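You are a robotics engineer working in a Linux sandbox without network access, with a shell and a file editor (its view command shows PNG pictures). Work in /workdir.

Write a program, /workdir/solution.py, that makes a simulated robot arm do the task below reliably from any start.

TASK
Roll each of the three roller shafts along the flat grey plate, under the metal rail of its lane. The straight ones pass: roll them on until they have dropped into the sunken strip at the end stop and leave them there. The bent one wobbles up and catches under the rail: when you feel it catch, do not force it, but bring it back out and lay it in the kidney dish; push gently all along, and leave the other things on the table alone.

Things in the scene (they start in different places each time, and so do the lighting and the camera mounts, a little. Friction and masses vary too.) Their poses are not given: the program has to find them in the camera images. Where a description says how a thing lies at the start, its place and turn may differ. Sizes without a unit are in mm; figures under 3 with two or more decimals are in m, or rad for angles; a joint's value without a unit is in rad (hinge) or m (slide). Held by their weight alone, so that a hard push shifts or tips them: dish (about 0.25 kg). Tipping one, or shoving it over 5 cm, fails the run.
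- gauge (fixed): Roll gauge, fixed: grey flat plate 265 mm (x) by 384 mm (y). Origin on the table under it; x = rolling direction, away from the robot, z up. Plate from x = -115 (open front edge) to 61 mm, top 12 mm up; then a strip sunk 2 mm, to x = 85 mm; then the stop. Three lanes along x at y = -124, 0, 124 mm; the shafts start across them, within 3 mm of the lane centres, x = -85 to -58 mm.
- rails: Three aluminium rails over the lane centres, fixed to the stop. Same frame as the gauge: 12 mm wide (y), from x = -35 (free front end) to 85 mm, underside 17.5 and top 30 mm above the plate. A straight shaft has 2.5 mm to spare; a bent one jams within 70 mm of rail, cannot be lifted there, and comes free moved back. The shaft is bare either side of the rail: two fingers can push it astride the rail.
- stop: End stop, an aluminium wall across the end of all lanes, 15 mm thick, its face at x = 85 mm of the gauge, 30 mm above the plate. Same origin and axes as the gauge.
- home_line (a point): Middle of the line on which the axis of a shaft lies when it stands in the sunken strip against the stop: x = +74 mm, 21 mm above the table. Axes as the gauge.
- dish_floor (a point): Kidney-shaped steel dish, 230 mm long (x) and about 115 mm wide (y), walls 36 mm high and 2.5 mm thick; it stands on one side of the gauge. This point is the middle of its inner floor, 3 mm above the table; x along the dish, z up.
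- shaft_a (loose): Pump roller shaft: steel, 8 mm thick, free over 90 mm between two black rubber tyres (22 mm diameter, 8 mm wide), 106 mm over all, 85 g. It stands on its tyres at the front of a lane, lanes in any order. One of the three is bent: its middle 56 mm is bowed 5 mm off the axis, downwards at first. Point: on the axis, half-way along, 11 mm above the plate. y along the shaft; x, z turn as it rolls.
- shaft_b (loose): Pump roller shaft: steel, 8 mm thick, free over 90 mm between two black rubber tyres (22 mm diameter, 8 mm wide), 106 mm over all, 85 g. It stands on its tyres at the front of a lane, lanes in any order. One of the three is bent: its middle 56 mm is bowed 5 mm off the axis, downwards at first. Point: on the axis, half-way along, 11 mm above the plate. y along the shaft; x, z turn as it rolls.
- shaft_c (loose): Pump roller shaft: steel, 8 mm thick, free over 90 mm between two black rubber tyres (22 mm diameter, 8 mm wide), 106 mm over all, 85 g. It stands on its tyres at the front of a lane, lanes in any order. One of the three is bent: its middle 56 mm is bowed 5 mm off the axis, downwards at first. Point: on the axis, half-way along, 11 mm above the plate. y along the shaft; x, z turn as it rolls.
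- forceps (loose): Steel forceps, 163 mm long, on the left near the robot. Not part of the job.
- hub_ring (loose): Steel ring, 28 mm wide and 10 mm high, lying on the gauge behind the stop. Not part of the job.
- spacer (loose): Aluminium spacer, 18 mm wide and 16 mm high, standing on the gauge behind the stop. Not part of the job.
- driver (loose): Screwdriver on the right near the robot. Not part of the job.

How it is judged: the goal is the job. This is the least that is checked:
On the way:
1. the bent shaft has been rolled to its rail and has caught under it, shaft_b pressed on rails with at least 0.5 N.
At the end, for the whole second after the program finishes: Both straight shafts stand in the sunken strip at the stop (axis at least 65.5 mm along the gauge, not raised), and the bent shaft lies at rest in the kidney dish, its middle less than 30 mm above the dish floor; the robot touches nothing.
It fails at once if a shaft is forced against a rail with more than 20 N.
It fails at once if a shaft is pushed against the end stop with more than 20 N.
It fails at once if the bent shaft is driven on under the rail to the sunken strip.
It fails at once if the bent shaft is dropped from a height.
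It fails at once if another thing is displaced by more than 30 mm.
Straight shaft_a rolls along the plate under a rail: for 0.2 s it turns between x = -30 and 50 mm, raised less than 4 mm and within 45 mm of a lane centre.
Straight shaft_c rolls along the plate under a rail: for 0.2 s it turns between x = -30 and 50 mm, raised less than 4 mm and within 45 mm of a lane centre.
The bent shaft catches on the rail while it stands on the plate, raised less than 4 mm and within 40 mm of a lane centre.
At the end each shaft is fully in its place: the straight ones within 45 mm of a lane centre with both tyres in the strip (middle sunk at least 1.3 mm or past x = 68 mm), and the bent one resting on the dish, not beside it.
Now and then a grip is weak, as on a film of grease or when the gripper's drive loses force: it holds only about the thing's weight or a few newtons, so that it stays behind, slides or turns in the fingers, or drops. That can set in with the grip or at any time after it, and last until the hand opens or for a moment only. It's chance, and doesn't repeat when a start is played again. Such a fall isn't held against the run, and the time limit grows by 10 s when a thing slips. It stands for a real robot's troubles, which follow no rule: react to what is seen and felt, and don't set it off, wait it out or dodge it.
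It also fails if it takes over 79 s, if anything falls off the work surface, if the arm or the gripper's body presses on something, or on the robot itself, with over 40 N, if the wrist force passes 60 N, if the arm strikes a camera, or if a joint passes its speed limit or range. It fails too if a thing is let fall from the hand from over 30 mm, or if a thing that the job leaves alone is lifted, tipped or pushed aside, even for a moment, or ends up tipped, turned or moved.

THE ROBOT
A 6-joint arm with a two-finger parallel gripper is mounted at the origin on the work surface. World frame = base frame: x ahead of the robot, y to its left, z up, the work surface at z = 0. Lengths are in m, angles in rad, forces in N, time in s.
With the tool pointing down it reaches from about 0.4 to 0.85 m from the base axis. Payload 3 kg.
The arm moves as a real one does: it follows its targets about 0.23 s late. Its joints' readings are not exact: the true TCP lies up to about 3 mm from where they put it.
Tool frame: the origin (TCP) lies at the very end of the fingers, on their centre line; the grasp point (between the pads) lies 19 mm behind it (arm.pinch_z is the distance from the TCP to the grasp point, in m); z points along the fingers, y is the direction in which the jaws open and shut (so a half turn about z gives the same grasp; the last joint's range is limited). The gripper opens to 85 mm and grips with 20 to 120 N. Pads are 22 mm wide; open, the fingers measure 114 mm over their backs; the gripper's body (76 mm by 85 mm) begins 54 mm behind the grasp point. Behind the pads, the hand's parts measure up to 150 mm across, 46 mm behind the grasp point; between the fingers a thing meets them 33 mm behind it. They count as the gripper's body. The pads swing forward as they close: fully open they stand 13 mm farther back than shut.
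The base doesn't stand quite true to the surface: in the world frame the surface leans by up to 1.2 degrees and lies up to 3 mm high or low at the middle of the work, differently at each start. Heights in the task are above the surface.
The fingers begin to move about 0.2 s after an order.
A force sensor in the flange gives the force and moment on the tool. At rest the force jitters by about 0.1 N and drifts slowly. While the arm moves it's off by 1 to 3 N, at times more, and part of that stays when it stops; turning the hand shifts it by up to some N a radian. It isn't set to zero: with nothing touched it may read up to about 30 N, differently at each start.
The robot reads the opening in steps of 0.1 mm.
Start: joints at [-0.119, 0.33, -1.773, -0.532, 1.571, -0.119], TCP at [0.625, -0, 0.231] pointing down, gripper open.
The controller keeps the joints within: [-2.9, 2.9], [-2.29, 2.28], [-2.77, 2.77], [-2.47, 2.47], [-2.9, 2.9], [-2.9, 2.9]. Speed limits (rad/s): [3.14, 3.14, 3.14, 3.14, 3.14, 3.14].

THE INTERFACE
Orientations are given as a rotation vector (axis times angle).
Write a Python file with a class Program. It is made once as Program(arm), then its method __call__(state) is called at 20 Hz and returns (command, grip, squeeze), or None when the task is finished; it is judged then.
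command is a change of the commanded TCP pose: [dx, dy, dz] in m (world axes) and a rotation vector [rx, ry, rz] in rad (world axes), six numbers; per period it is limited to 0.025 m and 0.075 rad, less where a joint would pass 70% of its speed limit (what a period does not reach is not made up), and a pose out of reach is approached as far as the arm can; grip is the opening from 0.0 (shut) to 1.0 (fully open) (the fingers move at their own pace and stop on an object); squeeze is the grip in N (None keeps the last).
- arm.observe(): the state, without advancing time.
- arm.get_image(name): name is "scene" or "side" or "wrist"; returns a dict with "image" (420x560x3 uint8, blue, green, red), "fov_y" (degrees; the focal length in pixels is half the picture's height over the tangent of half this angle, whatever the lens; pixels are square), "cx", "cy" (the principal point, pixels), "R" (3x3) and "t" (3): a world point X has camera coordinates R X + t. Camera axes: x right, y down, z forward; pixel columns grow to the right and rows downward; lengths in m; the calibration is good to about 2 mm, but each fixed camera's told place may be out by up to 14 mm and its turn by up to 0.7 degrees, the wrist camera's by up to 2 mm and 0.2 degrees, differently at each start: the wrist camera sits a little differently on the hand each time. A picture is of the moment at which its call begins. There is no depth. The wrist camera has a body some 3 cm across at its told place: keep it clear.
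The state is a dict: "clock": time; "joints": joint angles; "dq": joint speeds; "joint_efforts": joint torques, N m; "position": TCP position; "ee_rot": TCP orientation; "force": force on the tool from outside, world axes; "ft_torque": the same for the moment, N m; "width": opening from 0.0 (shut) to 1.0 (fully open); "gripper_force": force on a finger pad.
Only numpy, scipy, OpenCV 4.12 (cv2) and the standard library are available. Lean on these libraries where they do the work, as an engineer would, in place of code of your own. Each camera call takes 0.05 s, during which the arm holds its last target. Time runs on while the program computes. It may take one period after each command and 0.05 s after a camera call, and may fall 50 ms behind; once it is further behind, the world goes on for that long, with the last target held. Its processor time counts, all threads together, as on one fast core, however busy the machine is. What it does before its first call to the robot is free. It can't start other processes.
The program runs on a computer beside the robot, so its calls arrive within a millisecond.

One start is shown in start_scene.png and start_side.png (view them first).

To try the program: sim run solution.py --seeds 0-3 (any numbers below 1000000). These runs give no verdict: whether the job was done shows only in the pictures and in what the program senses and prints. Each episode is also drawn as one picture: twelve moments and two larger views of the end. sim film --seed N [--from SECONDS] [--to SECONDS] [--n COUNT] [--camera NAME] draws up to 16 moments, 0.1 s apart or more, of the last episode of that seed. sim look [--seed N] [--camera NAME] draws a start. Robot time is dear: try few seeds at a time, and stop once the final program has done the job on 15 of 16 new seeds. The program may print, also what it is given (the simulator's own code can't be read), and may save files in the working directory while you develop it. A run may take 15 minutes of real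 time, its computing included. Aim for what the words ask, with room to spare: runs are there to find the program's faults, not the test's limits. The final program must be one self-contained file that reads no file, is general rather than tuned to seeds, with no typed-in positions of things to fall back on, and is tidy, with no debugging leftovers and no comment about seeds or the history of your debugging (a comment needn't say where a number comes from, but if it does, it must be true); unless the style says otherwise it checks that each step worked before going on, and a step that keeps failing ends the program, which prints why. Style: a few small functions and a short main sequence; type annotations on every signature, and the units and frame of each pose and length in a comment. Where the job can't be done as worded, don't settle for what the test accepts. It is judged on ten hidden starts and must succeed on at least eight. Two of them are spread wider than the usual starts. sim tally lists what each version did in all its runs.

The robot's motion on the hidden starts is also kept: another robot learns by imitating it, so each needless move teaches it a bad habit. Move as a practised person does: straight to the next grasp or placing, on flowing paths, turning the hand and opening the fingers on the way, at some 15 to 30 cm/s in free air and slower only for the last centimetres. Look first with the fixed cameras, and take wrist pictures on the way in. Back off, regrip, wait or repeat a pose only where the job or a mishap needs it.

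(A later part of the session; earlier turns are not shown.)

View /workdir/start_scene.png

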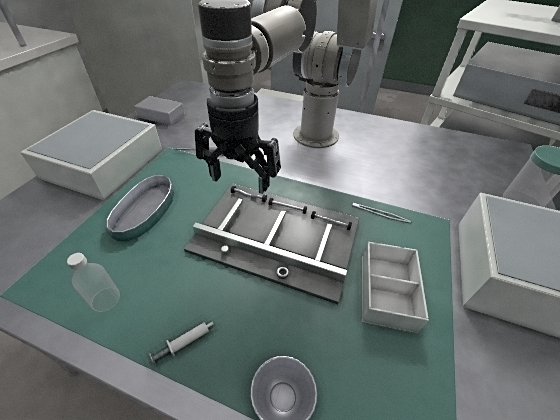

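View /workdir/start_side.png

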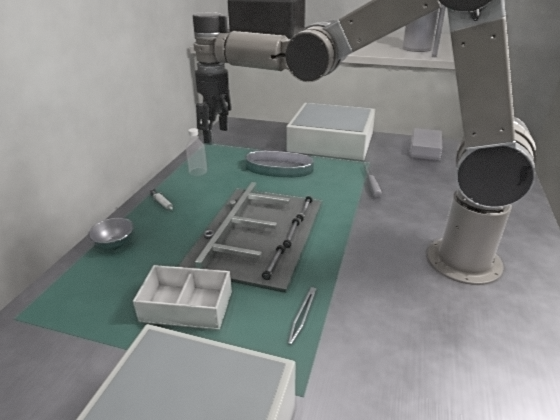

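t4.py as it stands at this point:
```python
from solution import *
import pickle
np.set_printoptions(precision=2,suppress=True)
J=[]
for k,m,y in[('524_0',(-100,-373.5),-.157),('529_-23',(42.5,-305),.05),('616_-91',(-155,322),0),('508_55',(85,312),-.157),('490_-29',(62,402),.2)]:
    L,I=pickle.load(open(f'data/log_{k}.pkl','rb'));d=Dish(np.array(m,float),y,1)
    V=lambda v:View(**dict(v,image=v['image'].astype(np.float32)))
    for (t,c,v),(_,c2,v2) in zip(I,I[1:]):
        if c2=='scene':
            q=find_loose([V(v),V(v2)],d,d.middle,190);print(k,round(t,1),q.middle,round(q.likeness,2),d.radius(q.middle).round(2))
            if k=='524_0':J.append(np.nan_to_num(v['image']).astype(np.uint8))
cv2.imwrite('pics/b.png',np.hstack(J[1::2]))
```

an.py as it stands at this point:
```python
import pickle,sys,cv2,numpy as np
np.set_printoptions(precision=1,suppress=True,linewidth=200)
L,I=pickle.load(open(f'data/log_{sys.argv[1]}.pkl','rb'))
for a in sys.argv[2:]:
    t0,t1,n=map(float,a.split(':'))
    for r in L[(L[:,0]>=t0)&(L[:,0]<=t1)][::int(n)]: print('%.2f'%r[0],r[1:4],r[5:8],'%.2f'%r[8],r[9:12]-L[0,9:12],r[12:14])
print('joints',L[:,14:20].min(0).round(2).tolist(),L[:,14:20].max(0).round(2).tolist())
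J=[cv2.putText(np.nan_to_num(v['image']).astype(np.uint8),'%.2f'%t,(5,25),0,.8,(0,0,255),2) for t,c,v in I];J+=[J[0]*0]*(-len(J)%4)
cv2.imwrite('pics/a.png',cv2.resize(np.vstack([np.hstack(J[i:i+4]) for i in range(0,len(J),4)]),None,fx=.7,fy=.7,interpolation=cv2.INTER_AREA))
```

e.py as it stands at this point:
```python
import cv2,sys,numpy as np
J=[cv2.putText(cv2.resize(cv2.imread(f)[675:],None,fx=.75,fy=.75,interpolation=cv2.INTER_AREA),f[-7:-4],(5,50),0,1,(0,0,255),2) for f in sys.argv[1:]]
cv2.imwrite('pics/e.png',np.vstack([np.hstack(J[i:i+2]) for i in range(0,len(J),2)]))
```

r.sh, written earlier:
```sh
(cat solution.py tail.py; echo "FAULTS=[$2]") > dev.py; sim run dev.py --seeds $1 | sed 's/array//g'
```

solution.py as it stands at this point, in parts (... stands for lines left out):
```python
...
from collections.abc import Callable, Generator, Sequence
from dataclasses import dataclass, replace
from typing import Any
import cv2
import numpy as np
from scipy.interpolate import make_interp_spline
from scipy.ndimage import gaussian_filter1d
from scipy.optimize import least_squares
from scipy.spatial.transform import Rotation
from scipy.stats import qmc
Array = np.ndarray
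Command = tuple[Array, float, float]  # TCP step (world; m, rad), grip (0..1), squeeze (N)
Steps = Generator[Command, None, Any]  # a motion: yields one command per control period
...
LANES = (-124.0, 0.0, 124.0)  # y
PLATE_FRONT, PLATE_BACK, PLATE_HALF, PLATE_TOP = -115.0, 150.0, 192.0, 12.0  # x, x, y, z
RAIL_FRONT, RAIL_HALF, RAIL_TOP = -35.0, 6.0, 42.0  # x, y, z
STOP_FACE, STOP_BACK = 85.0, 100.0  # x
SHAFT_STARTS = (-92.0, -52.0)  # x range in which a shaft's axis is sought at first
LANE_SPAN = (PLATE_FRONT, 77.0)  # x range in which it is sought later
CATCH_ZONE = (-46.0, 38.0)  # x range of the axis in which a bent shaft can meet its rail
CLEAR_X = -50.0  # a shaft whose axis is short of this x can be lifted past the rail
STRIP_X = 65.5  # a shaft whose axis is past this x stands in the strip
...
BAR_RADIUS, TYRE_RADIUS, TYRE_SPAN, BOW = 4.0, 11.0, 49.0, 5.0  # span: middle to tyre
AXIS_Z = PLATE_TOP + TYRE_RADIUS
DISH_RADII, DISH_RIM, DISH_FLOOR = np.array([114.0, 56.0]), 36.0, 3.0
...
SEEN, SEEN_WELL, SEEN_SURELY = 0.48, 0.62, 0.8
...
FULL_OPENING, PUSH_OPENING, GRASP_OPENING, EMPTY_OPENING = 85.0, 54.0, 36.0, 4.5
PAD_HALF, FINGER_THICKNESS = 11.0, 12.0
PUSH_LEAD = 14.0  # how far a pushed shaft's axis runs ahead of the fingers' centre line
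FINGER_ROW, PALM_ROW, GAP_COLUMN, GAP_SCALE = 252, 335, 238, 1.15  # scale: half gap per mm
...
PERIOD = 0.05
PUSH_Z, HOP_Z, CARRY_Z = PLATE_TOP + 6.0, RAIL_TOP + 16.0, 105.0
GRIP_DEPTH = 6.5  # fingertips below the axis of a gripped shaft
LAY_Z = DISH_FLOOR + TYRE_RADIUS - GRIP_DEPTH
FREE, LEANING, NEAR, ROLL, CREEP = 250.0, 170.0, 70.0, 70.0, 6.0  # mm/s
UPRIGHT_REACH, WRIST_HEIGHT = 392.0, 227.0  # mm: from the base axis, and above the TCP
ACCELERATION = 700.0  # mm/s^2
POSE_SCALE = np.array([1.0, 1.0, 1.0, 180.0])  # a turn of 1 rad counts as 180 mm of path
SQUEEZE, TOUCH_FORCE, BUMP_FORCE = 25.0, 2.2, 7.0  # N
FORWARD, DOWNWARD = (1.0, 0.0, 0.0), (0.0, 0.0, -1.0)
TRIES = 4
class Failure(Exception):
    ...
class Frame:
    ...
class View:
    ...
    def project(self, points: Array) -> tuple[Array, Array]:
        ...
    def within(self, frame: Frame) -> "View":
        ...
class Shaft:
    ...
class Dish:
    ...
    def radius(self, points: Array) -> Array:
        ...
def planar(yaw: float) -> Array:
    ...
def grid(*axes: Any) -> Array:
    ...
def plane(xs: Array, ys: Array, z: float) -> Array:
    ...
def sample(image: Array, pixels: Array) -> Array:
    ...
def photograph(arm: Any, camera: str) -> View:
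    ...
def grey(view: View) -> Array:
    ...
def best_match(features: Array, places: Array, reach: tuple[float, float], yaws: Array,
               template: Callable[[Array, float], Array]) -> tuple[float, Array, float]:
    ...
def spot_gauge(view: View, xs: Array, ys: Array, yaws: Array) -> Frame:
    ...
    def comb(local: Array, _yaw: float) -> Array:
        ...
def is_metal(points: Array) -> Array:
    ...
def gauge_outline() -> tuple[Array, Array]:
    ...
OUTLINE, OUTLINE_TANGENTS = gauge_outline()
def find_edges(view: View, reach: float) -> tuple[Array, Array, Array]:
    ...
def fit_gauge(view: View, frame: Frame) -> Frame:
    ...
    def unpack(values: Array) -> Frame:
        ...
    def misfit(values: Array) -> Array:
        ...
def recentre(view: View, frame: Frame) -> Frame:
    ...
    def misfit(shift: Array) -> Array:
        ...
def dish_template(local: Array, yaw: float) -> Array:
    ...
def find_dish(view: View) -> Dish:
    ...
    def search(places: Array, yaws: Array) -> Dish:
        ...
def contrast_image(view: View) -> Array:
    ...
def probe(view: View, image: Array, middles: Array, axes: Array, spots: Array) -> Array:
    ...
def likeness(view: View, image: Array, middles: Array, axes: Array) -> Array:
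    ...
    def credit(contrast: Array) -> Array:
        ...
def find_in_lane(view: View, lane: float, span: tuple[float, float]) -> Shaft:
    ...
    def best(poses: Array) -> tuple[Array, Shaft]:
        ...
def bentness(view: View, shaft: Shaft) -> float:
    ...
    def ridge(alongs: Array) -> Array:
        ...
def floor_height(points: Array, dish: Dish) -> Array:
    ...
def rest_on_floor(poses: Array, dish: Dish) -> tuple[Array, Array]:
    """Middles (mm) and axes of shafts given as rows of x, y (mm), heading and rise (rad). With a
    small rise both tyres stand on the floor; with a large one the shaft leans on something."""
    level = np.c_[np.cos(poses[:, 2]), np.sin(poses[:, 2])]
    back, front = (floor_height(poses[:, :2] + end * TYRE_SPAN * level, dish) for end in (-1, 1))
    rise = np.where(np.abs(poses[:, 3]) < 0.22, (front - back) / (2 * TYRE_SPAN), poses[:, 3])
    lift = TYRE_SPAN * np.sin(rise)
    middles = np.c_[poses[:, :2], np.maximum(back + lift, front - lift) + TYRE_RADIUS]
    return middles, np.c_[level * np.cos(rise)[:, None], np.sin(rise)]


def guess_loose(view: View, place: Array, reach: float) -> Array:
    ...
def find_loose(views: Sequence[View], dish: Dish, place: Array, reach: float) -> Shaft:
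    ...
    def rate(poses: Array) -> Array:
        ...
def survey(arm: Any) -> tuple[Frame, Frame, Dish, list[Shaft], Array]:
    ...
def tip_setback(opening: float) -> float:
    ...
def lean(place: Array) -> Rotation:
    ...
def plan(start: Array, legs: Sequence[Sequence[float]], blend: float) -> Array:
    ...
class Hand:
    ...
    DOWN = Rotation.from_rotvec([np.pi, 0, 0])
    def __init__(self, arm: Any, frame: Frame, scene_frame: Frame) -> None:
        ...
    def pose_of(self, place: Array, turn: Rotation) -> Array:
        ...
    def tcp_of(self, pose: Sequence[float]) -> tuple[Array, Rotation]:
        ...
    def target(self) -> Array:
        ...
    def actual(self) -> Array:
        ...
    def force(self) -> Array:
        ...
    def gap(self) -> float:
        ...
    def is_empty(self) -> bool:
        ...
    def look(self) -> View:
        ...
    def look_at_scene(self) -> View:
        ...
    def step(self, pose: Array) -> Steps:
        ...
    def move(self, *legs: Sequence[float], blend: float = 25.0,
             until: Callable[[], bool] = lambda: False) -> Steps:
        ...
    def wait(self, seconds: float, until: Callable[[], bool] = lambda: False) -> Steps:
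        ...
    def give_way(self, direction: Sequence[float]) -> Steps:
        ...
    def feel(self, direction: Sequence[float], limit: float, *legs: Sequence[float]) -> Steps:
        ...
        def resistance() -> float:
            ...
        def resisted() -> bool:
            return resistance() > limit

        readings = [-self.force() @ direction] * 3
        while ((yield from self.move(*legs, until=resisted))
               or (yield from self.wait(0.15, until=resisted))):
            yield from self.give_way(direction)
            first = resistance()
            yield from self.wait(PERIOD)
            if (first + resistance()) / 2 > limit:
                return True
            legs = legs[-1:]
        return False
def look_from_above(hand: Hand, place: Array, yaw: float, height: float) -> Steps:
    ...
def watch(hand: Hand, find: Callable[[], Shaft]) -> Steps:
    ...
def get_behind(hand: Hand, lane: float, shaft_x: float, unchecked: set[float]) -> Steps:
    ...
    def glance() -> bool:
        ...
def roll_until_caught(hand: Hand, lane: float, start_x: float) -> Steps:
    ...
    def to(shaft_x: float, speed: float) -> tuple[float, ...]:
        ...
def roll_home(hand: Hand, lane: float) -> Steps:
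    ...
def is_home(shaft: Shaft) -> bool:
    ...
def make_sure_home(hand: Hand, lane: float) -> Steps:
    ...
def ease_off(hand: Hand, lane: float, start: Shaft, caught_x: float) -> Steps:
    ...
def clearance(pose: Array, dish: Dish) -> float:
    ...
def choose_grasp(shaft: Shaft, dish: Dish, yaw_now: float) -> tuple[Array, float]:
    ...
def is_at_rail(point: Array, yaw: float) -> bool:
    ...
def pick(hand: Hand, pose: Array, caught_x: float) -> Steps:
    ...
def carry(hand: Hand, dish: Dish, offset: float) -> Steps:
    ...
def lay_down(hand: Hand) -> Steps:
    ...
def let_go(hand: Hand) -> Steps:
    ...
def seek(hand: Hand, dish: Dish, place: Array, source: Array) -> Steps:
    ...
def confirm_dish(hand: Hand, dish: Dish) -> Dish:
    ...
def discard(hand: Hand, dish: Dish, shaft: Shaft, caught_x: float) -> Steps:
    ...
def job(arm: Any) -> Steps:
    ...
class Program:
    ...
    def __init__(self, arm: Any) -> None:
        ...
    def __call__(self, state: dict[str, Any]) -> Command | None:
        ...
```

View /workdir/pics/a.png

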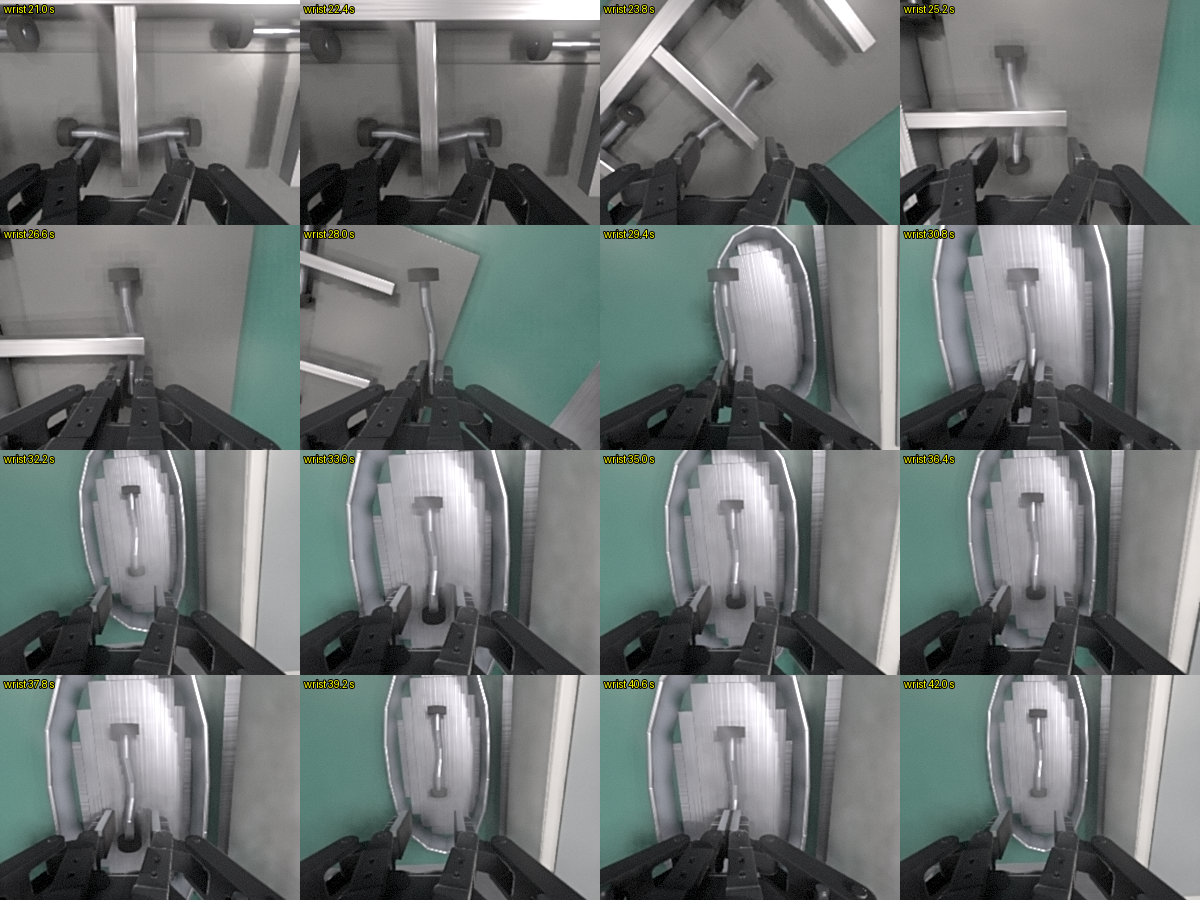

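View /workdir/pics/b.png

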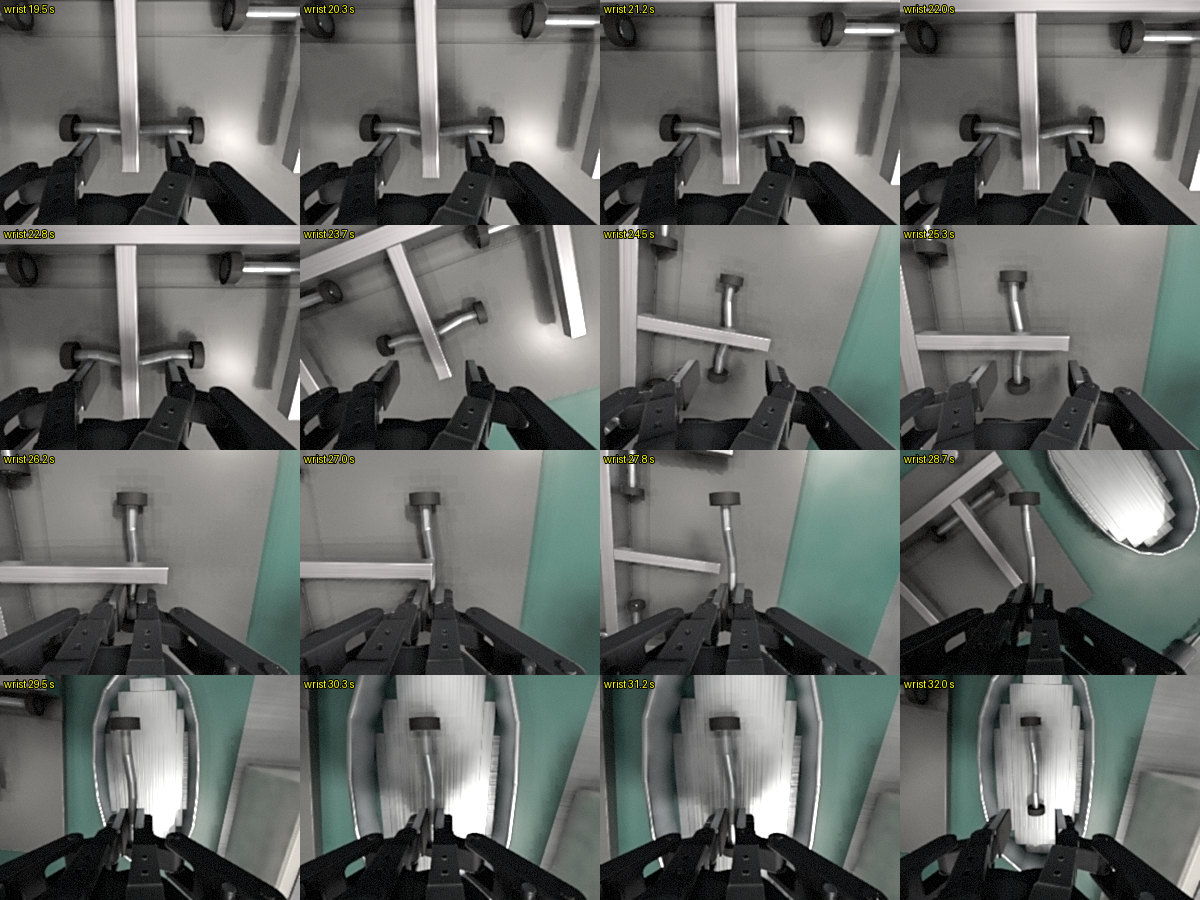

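```bash
cd /workdir; python3 - <<'E'
s=open('solution.py').read()
def rep(a,b):
    global s
    assert a in s,a
    s=s.replace(a,b)
rep('''rise (rad). With a
    small rise both tyres stand on the floor; with a large one the shaft leans on something."""''','''rise (rad). Both
    tyres stand on the floor unless the rise is large and a rail or a wall is there to lean on."""''')
rep('''    rise = np.where(np.abs(poses[:, 3]) < 0.22, (front - back) / (2 * TYRE_SPAN), poses[:, 3])
''','''    line = poses[:, None, :2] + np.linspace(-55, 55, 11)[:, None] * level[:, None]
    propped = (is_metal(line) | (np.abs(dish.radius(line) - 1) < 0.1)).any(1)
    leaning = propped & (np.abs(poses[:, 3]) > 0.22)
    rise = np.where(leaning, poses[:, 3], (front - back) / (2 * TYRE_SPAN))
''')
rep('''            legs = legs[-1:]
''','''            reached = self.target()[:3] @ direction
            legs = (*(leg for leg in legs[:-1] if np.dot(leg[:3], direction) > reached), legs[-1])
''')
open('solution.py','w').write(s)
E
python3 t4.py | grep -E "529_-23 (30|38)|616"; sh r.sh 301 | tee o.txt | grep -vE "fit_gauge|bentness"; t=$(grep "pick True" o.txt | head -1| awk '{print $1}'); python3 an.py $(grep "  log" o.txt | awk '{print $2}') $(python3 -c "print(f'{$t-.3}:{$t+5.6}:3')")
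```

```text
616_-91 20.1 [-103.54  208.88   17.01] 0.96 2.07
616_-91 20.3 [-103.47  208.85   17.01] 0.95 2.07
616_-91 26.1 [-157.12  319.93   14.  ] 0.97 0.04
616_-91 26.3 [-157.88  320.2    14.  ] 0.96 0.04
seed 301: ran (30.08 s, 0.13 s of it while the program computed)
  peaks (forces smoothed over 0.04 s; joint_speed as a share of its limit): {'wrist_N': 11.32, 'joint_speed': 0.44}
  printed:
    0.00 find_dish Dish(middle=([-204. , -401.5]), yaw=-0.20943951023931956, likeness=0.7290366888046265) 
    1.78 find_in_lane (([ -57., -119.,   23.]), ([0.03, 1.  , 0.  ]), 0.95) 
    4.33 feel False [  51.57 -124.37   18.54   -0.  ]
    4.83 find_in_lane (([  73., -123.,   23.]), ([0.01, 1.  , 0.  ]), 0.87) 
    6.33 find_in_lane (([-61.  , 128.67,  23.  ]), ([0.05, 1.  , 0.  ]), 0.95) 
    8.88 feel False [ 51.64 123.94  18.53  -0.  ]
    9.33 find_in_lane (([ 72.5, 124. ,  23. ]), ([-0.,  1.,  0.]), 0.93) 
    10.53 find_in_lane (([-85.5 ,   3.67,  23.  ]), ([-0.,  1.,  0.]), 0.96) 
    18.78 feel True [-4.51 -0.15 18.41 -0.  ]
    The shaft of the lane at y = 0 mm caught at x = 9 mm.
    20.63 find_in_lane (([10.5 ,  7.33, 23.  ]), ([0.01, 1.  , 0.  ]), 0.88) 
    20.78 find_in_lane (([10.5,  8. , 23. ]), ([0.01, 1.  , 0.  ]), 0.87) 
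    20.78 choose_grasp (([10.77, 28.  , 16.5 , -1.58]), 20.0) 
    21.73 feel False [-5.86 27.82 24.59 -1.58]
    22.33 pick True 
    26.28 carry True 
    27.33 feel True [-222.9  -393.      8.18   -0.21]
    28.48 find_loose (([-200.72, -394.95,   14.  ]), ([ 0.99, -0.15,  0.  ]), 0.82) 
    28.68 find_loose (([-200.75, -394.99,   14.  ]), ([-0.99,  0.14,  0.  ]), 0.84) 
    Done: two shafts stand in the strip and the bent one lies in the dish.
    log 602_47
seed 301 drawn, picture: /workdir/pics/film_94_301.png
1 run
22.03 [-6.2 28.  16.7] [-6.  27.8 17.5] -1.58 [1.1 1.7 0. ] [44.8  0. ]
22.18 [-6.2 28.  16.7] [-6.  28.1 17.4] -1.58 [1.2 1.8 0.1] [22.4  0. ]
22.33 [-6.2 28.  17.6] [-6.  28.1 17.3] -1.58 [0.7 2.  1.6] [ 6.6 27.5]
22.48 [-10.6  28.   20.7] [-6.  28.1 17.3] -1.58 [1.  2.2 1.8] [ 6.6 27.5]
22.63 [-21.   28.   20.7] [-7.6 28.3 17. ] -1.58 [ 8.1  0.7 10.4] [ 6.6 28.1]
22.78 [-31.4  28.   20.7] [-14.9  29.2  17. ] -1.58 [6.2 1.1 6.9] [ 6.6 27.7]
22.93 [-41.8  28.   20.7] [-24.5  30.5  17. ] -1.58 [4.  1.6 3.3] [ 6.6 27.5]
23.08 [-52.2  28.   22.2] [-35.   31.9  17.9] -1.58 [ 2.   3.7 -1.8] [ 6.6 27.1]
23.23 [-58.   28.   38.1] [-44.5  30.6  20.3] -1.58 [ 1.7  2.6 -0.9] [ 6.6 27.1]
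23.38 [-58.   27.9  69.8] [-51.8  29.   29.5] -1.58 [-0.   2.4 -1.6] [ 6.6 27.1]
23.53 [-62.3  17.   98.3] [-54.2  28.4  50.5] -1.58 [ 1.5  2.  -4. ] [ 6.6 27.1]
23.68 [-73.3 -10.8 105. ] [-56.3  24.1  78.6] -1.57 [ 1.8  2.4 -1.6] [ 6.6 27.1]
23.83 [-85.2 -41.1 105. ] [-63.    8.   98.1] -1.52 [ 1.9  3.3 -1.2] [ 6.6 27.1]
23.98 [-97.2 -71.4 105. ] [-73.2 -17.6 105.1] -1.43 [ 1.4  1.8 -1.2] [ 6.6 27.1]
24.13 [-109.1 -101.8  105. ] [-85.6 -46.2 105.9] -1.34 [ 1.   2.7 -0.9] [ 6.6 27.1]
24.28 [-121.1 -132.1  105. ] [-98.3 -75.6 105.2] -1.24 [ 0.4  1.1 -1.1] [ 6.6 27.1]
24.43 [-133.  -162.5  105. ] [-110.1 -106.   105.4] -1.14 [ 0.7  2.  -1.6] [ 6.6 27.1]
24.58 [-145.  -192.8  105. ] [-121.9 -136.3  105.5] -1.04 [ 0.6  2.4 -1.1] [ 6.6 27.1]
24.73 [-156.9 -223.2  105. ] [-133.9 -166.5  105.4] -0.94 [ 0.7  2.9 -1.1] [ 6.6 27.1]
24.88 [-168.9 -253.5  105. ] [-147.4 -195.7  105.3] -0.84 [ 0.1  1.6 -0.8] [ 6.6 27.1]
25.03 [-180.8 -283.9  105. ] [-158.6 -226.4  108.1] -0.74 [ 0.4  1.9 -1.6] [ 6.6 27.1]
25.18 [-192.8 -314.2  105. ] [-170.  -257.   108.8] -0.64 [-0.1  2.4 -1.1] [ 6.6 27.1]
25.33 [-204.7 -344.6  105. ] [-181.8 -287.3  108.9] -0.55 [ 1.2  1.2 -1.2] [ 6.6 27.1]
25.48 [-216.5 -374.4  102.9] [-193.6 -317.7  109. ] -0.45 [ 0.6  2.6 -3.3] [ 6.6 27.1]
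25.63 [-223.  -390.9   81.6] [-205.3 -347.9  108.4] -0.35 [-0.3  1.1 -1.1] [ 6.6 27.1]
25.78 [-223.6 -392.3   48.5] [-216.5 -371.3   97.1] -0.27 [-0.4  0.9 -0.9] [ 6.6 27.1]
25.93 [-223.6 -392.3   29.8] [-221.3 -384.1   73.9] -0.23 [-0.1 -0.1 -1.6] [ 6.6 27.1]
26.08 [-223.6 -392.3   19.4] [-223.  -387.9   49.5] -0.22 [-0.2  0.5 -1.6] [ 6.6 27.1]
26.23 [-223.6 -392.3   12.5] [-223.5 -389.    33.1] -0.21 [-0.2  0.6 -1.4] [ 6.6 27.1]
26.38 [-223.6 -392.3   11.8] [-223.4 -390.8   21.2] -0.21 [ 0.1  1.1 -1.5] [ 6.6 27.1]
26.53 [-223.6 -392.3   10.6] [-223.4 -391.6   15.3] -0.21 [ 0.2  0.7 -1.4] [ 6.6 27.1]
26.68 [-223.6 -392.3    9.5] [-223.4 -392.    12.7] -0.21 [ 0.3  0.1 -0.9] [ 6.6 27.1]
26.83 [-223.6 -392.3    8.3] [-223.3 -392.2   11.2] -0.21 [ 0.3  0.3 -0.9] [ 6.6 27.1]
26.98 [-223.6 -392.3    7.2] [-223.3 -392.3    9.9] -0.21 [ 0.1  0.7 -0.6] [ 6.6 27.1]
27.13 [-223.6 -392.3    6. ] [-223.3 -392.4    8.7] -0.21 [-0.   0.9 -1.2] [ 6.6 27.1]
27.28 [-223.6 -392.3    9.7] [-223.  -392.9    8.2] -0.21 [-2.6  2.7  9.6] [ 6.6 28.1]
27.43 [-223.6 -392.3   10.9] [-222.9 -393.     9.3] -0.21 [-2.1  2.8  8.6] [ 6.6 28. ]
27.58 [-223.6 -392.3   10.9] [-222.9 -393.     9.3] -0.21 [-0.1  0.5  0.4] [12.5  0. ]
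27.73 [-223.6 -392.3   14. ] [-223.1 -392.7    9.4] -0.21 [-0.2  0.6 -0.4] [34.6  0. ]
27.88 [-223.6 -392.3   30.3] [-222.9 -393.    11.9] -0.21 [ 0.6  0.9 -0.5] [36.  0.]
joints [-0.89, 0.33, -2.39, -1.47, 1.56, -0.79] [0.14, 0.87, -1.73, -0.52, 1.58, 1.45]
```

```bash
cd /workdir; sim run solution.py --seeds 400-407 | tee f1.txt | grep -vE "drawn|printed"; [ $(grep -c Done f1.txt) -ge 7 ] && sim run solution.py --seeds 408-415 | tee f2.txt | grep -vE "drawn|printed"; python3 e.py pics/film_*_40[0-7].png; cp pics/e.png pics/e1.png; python3 e.py pics/film_*_40[89].png pics/film_*_41[0-5].png
```

View /workdir/pics/e1.png

View /workdir/pics/e.png

```text
seed 400: ran (24.91 s, 0.16 s of it while the program computed)
  peaks (forces smoothed over 0.04 s; joint_speed as a share of its limit): {'wrist_N': 8.63, 'joint_speed': 0.44}
    The shaft of the lane at y = 0 mm caught at x = -33 mm.
    Done: two shafts stand in the strip and the bent one lies in the dish.
seed 401: ran (23.94 s, 0.14 s of it while the program computed)
  peaks (forces smoothed over 0.04 s; joint_speed as a share of its limit): {'wrist_N': 7.75, 'joint_speed': 0.44}
    The shaft of the lane at y = -124 mm caught at x = -41 mm.
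    Done: two shafts stand in the strip and the bent one lies in the dish.
seed 402: ran (23.95 s, 0.15 s of it while the program computed)
  peaks (forces smoothed over 0.04 s; joint_speed as a share of its limit): {'wrist_N': 9.35, 'joint_speed': 0.44}
    The shaft of the lane at y = -124 mm caught at x = -39 mm.
    Done: two shafts stand in the strip and the bent one lies in the dish.
seed 403: ran (30.14 s, 0.14 s of it while the program computed)
  peaks (forces smoothed over 0.04 s; joint_speed as a share of its limit): {'wrist_N': 7.93, 'joint_speed': 0.44}
    The shaft of the lane at y = 0 mm caught at x = 9 mm.
    Done: two shafts stand in the strip and the bent one lies in the dish.
seed 404: ran (24.05 s, 0.15 s of it while the program computed)
  peaks (forces smoothed over 0.04 s; joint_speed as a share of its limit): {'wrist_N': 7.65, 'joint_speed': 0.44}
    The shaft of the lane at y = 0 mm caught at x = -41 mm.
    Done: two shafts stand in the strip and the bent one lies in the dish.
seed 405: ran (24.89 s, 0.14 s of it while the program computed)
  peaks (forces smoothed over 0.04 s; joint_speed as a share of its limit): {'wrist_N': 7.79, 'joint_speed': 0.44}
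    The shaft of the lane at y = -124 mm caught at x = -33 mm.
    Done: two shafts stand in the strip and the bent one lies in the dish.
seed 406: ran (25.28 s, 0.18 s of it while the program computed)
  peaks (forces smoothed over 0.04 s; joint_speed as a share of its limit): {'wrist_N': 10.91, 'joint_speed': 0.44}
    The shaft of the lane at y = -124 mm caught at x = -35 mm.
    Done: two shafts stand in the strip and the bent one lies in the dish.
seed 407: ran (24.27 s, 0.17 s of it while the program computed)
  peaks (forces smoothed over 0.04 s; joint_speed as a share of its limit): {'wrist_N': 6.45, 'joint_speed': 0.44}
    The shaft of the lane at y = -124 mm caught at x = -33 mm.
    Done: two shafts stand in the strip and the bent one lies in the dish.
8 run
seed 408: ran (24.69 s, 0.14 s of it while the program computed)
  peaks (forces smoothed over 0.04 s; joint_speed as a share of its limit): {'wrist_N': 8.06, 'joint_speed': 0.44}
    The shaft of the lane at y = 0 mm caught at x = -32 mm.
    Done: two shafts stand in the strip and the bent one lies in the dish.
seed 409: ran (25.57 s, 0.12 s of it while the program computed)
  peaks (forces smoothed over 0.04 s; joint_speed as a share of its limit): {'wrist_N': 7.36, 'joint_speed': 0.44}
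    The shaft of the lane at y = 0 mm caught at x = -35 mm.
    Done: two shafts stand in the strip and the bent one lies in the dish.
seed 410: ran (23.47 s, 0.12 s of it while the program computed)
  peaks (forces smoothed over 0.04 s; joint_speed as a share of its limit): {'wrist_N': 5.65, 'joint_speed': 0.44}
    The shaft of the lane at y = 124 mm caught at x = -36 mm.
    Done: two shafts stand in the strip and the bent one lies in the dish.
seed 411: ran (24.12 s, 0.12 s of it while the program computed)
  peaks (forces smoothed over 0.04 s; joint_speed as a share of its limit): {'wrist_N': 5.15, 'joint_speed': 0.45}
    The shaft of the lane at y = -124 mm caught at x = -39 mm.
    Done: two shafts stand in the strip and the bent one lies in the dish.
seed 412: ran (24.31 s, 0.16 s of it while the program computed)
  peaks (forces smoothed over 0.04 s; joint_speed as a share of its limit): {'wrist_N': 6.6, 'joint_speed': 0.45}
    The shaft of the lane at y = -124 mm caught at x = -39 mm.
    Done: two shafts stand in the strip and the bent one lies in the dish.
seed 413: ran (23.96 s, 0.11 s of it while the program computed)
  peaks (forces smoothed over 0.04 s; joint_speed as a share of its limit): {'wrist_N': 6.67, 'joint_speed': 0.44}
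    The shaft of the lane at y = 124 mm caught at x = -33 mm.
    Done: two shafts stand in the strip and the bent one lies in the dish.
seed 414: ran (23.52 s, 0.17 s of it while the program computed)
  peaks (forces smoothed over 0.04 s; joint_speed as a share of its limit): {'wrist_N': 8.91, 'joint_speed': 0.44}
    The shaft of the lane at y = 124 mm caught at x = -37 mm.
    Done: two shafts stand in the strip and the bent one lies in the dish.
seed 415: ran (23.28 s, 0.13 s of it while the program computed)
  peaks (forces smoothed over 0.04 s; joint_speed as a share of its limit): {'wrist_N': 9.73, 'joint_speed': 0.44}
    The shaft of the lane at y = -124 mm caught at x = -37 mm.
    Done: two shafts stand in the strip and the bent one lies in the dish.
8 run
```

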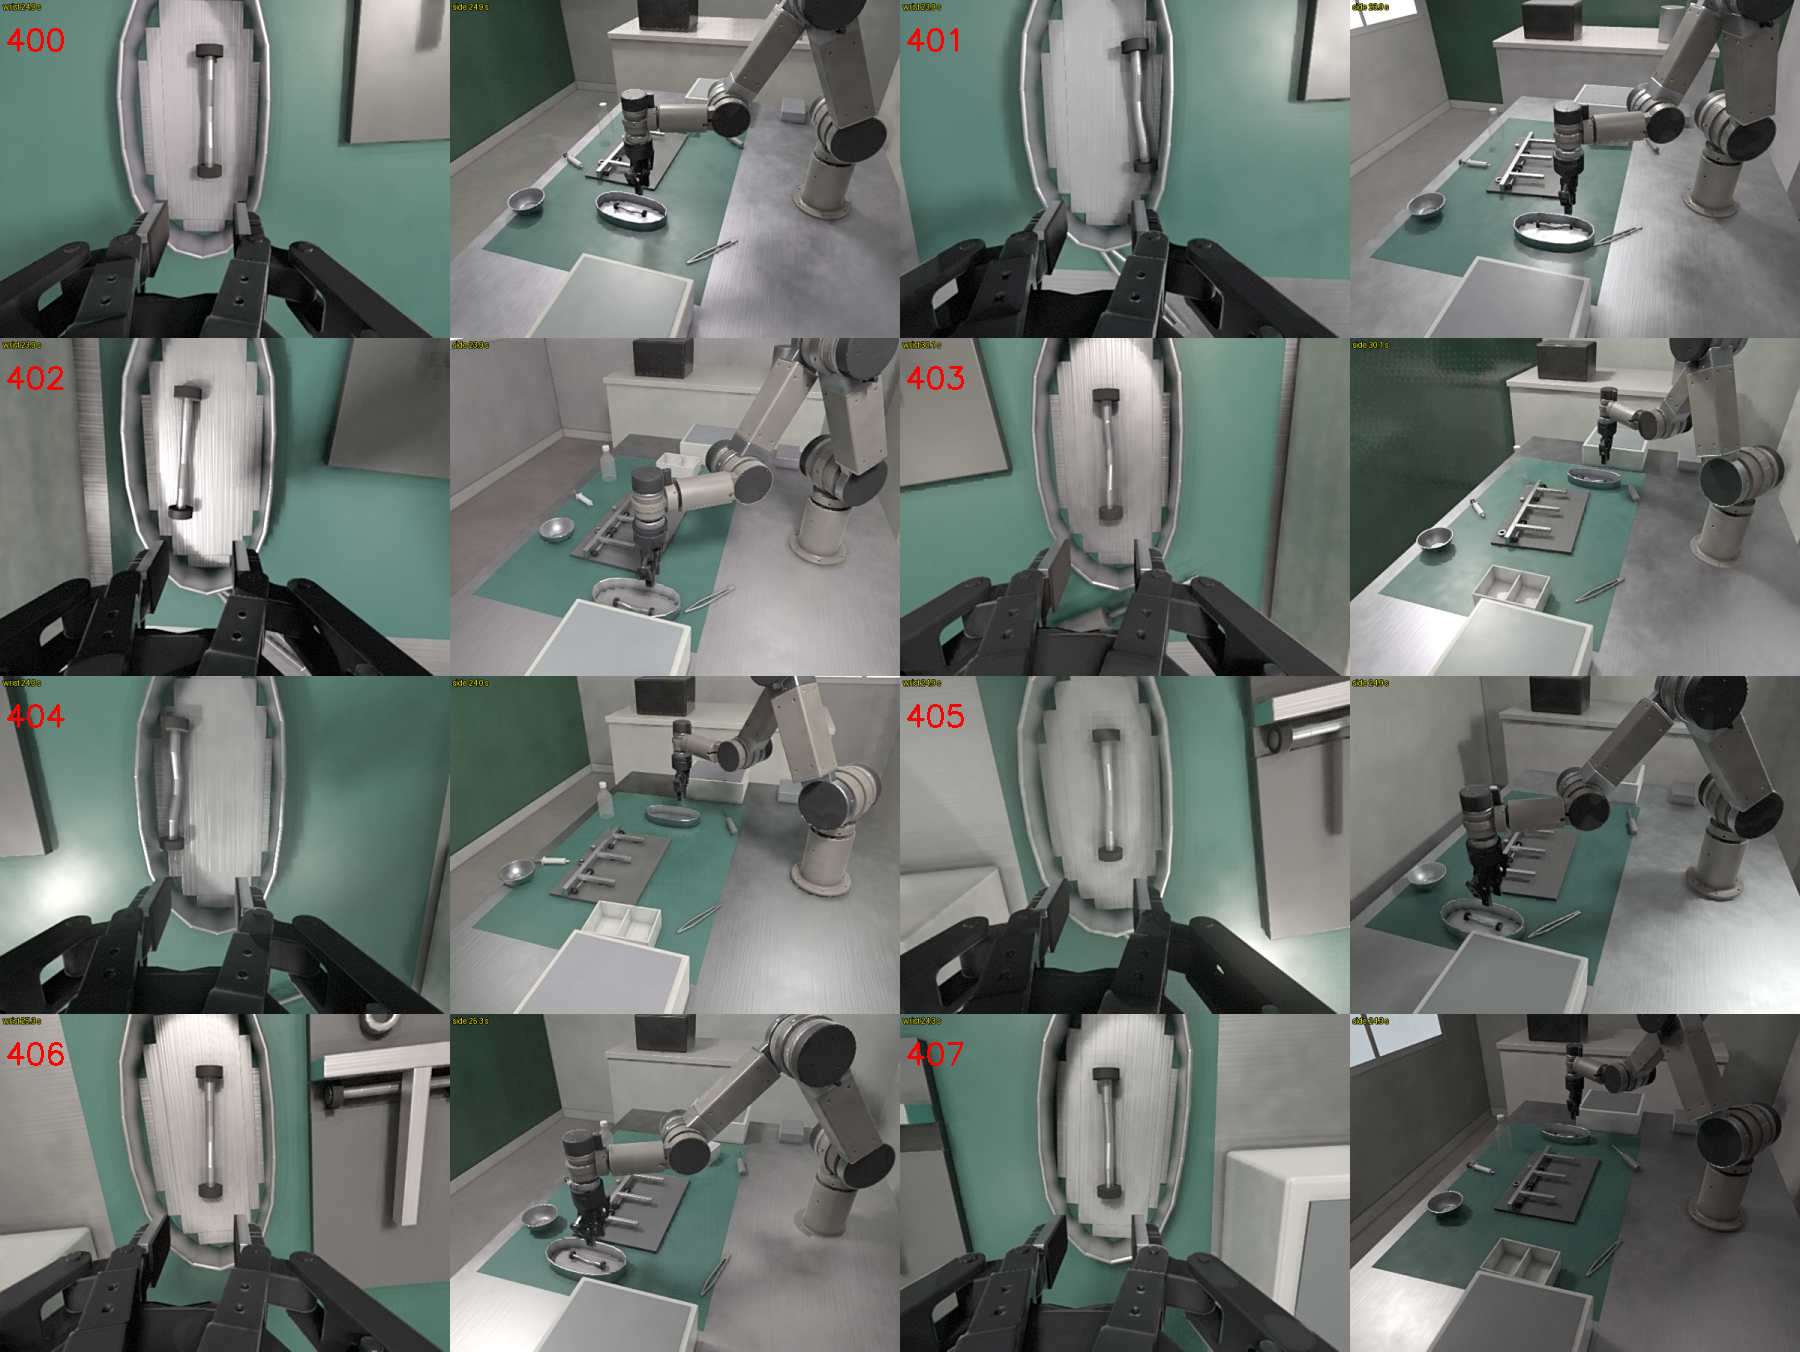

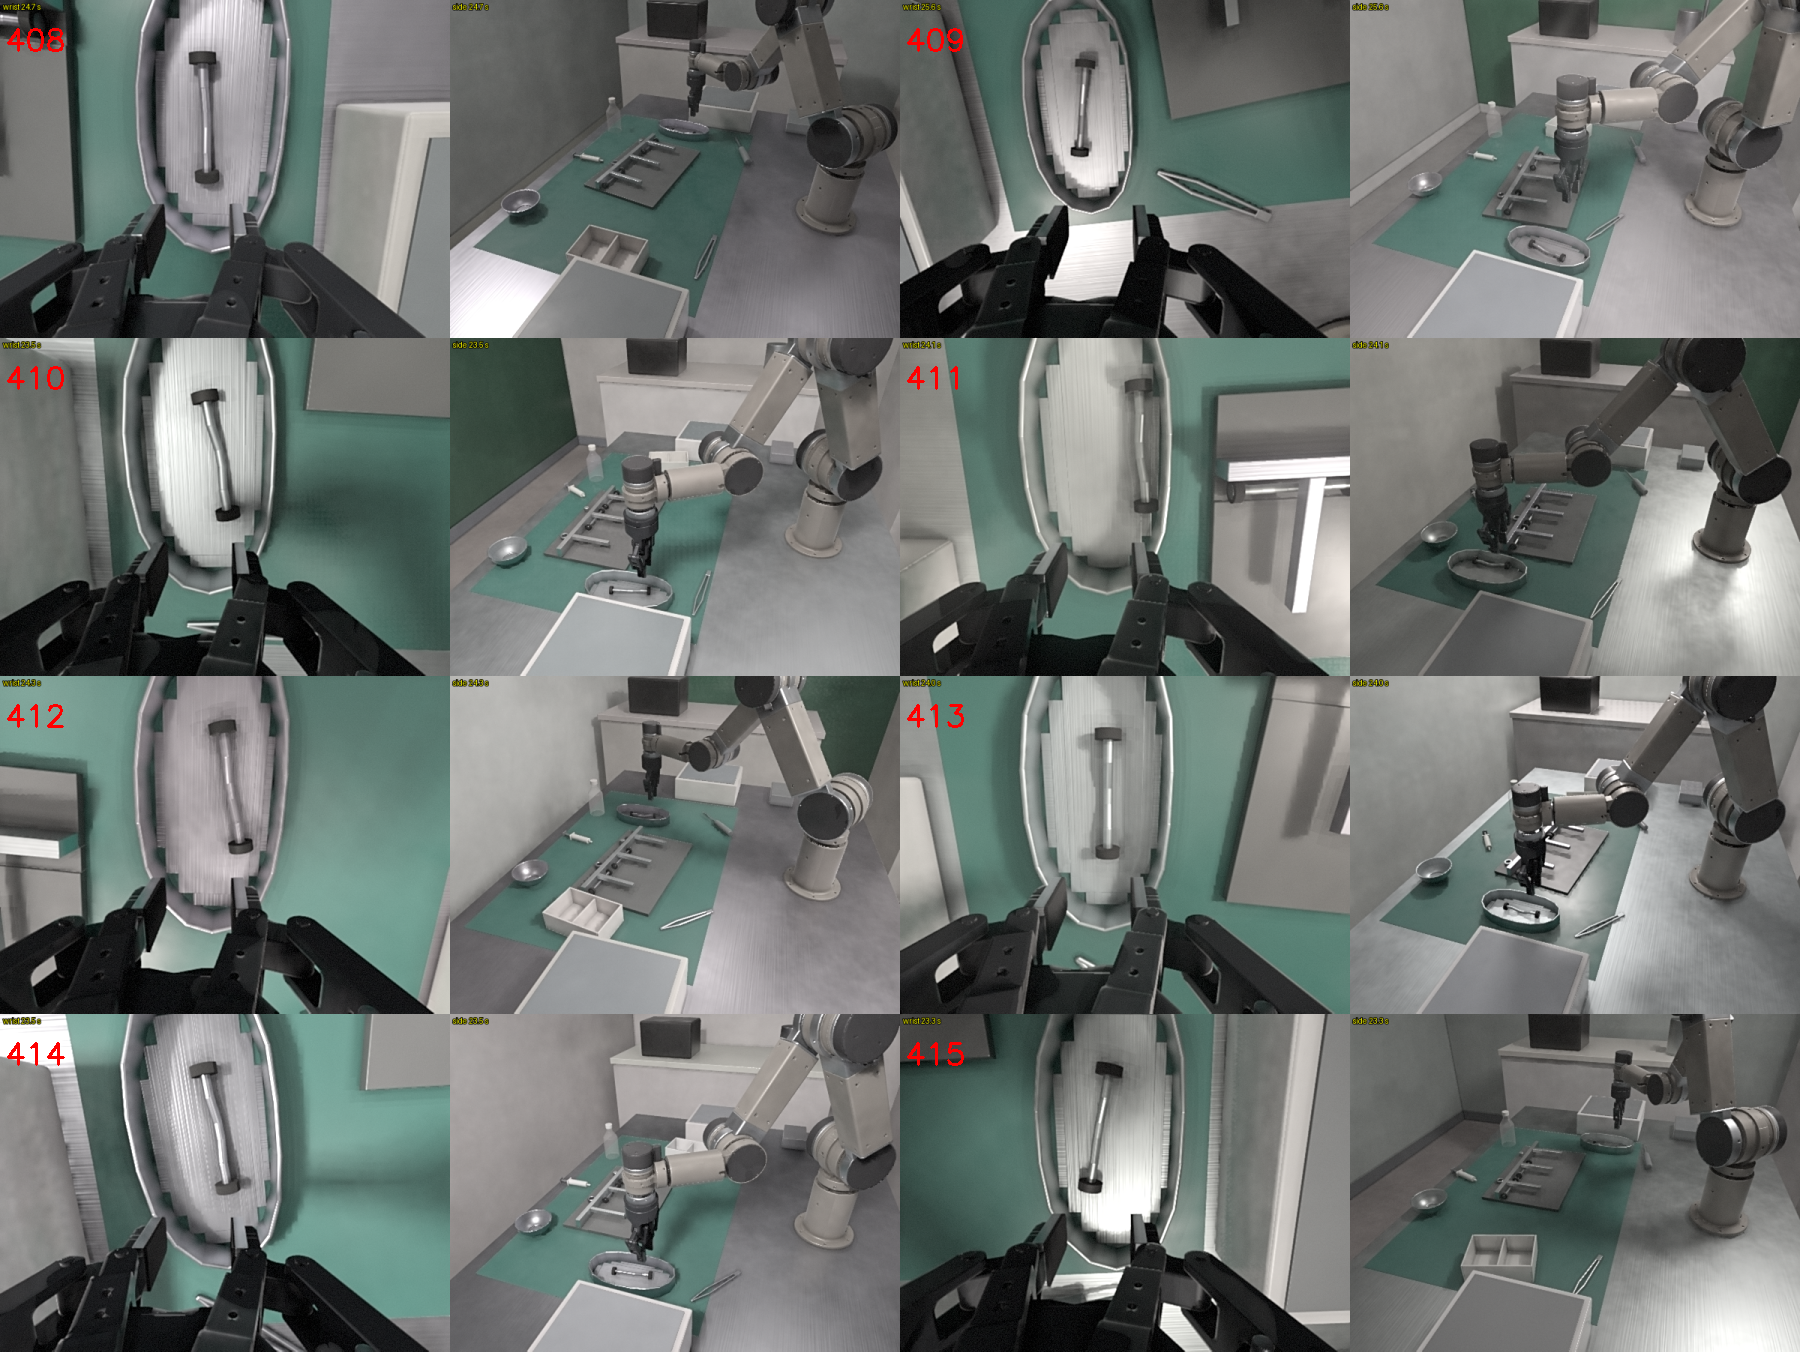

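```bash
cd /workdir; sim tally | tail -12; mkdir -p dev; mv an.py cal.py dev.py e.py exp1.py f.py grab.py k.py mont.py o.py r.sh t?.py tail.py vis.py *.txt data dev/; rm -rf __pycache__; grep -niE "seed|debug|pickle|open\(" solution.py; ls
```

```text
version 10, dev.py: 1 runs, on seeds 1; peak wrist force 8 N, highest fall 0 mm, largest shift of a thing to be left alone 0 mm
version 11, dev.py: 1 runs, on seeds 2; peak wrist force 9 N, highest fall 0 mm, largest shift of a thing to be left alone 0 mm
version 12, dev.py: 1 runs, on seeds 8; peak wrist force 10 N, highest fall 0 mm, largest shift of a thing to be left alone 0 mm
version 13, grab.py: 40 runs, on seeds 100-139; peak wrist force 0 N, highest fall 0 mm, largest shift of a thing to be left alone 0 mm
version 14, dev.py: 1 runs, on seeds 120; peak wrist force 6 N, highest fall 0 mm, largest shift of a thing to be left alone 0 mm
version 15, dev.py: 1 runs, on seeds 100; peak wrist force 32 N, highest fall 5 mm, largest shift of a thing to be left alone 0 mm
version 16, solution.py: 8 runs, on seeds 200-207; peak wrist force 9 N, highest fall 0 mm, largest shift of a thing to be left alone 0 mm
version 17, dev.py: 1 runs, on seeds 129; peak wrist force 7 N, highest fall 0 mm, largest shift of a thing to be left alone 0 mm
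version 18, dev.py: 1 runs, on seeds 6; peak wrist force 6 N, highest fall 0 mm, largest shift of a thing to be left alone 0 mm
version 19, solution.py: 16 runs, on seeds 300-315; peak wrist force 23 N, highest fall 0 mm, largest shift of a thing to be left alone 0 mm
version 20, dev.py: 1 runs, on seeds 301; peak wrist force 11 N, highest fall 0 mm, largest shift of a thing to be left alone 0 mm
version 21, solution.py as it stands: 16 runs, on seeds 400-415; peak wrist force 11 N, highest fall 0 mm, largest shift of a thing to be left alone 0 mm
dev
pics
solution.py
start_scene.png
start_side.png
```

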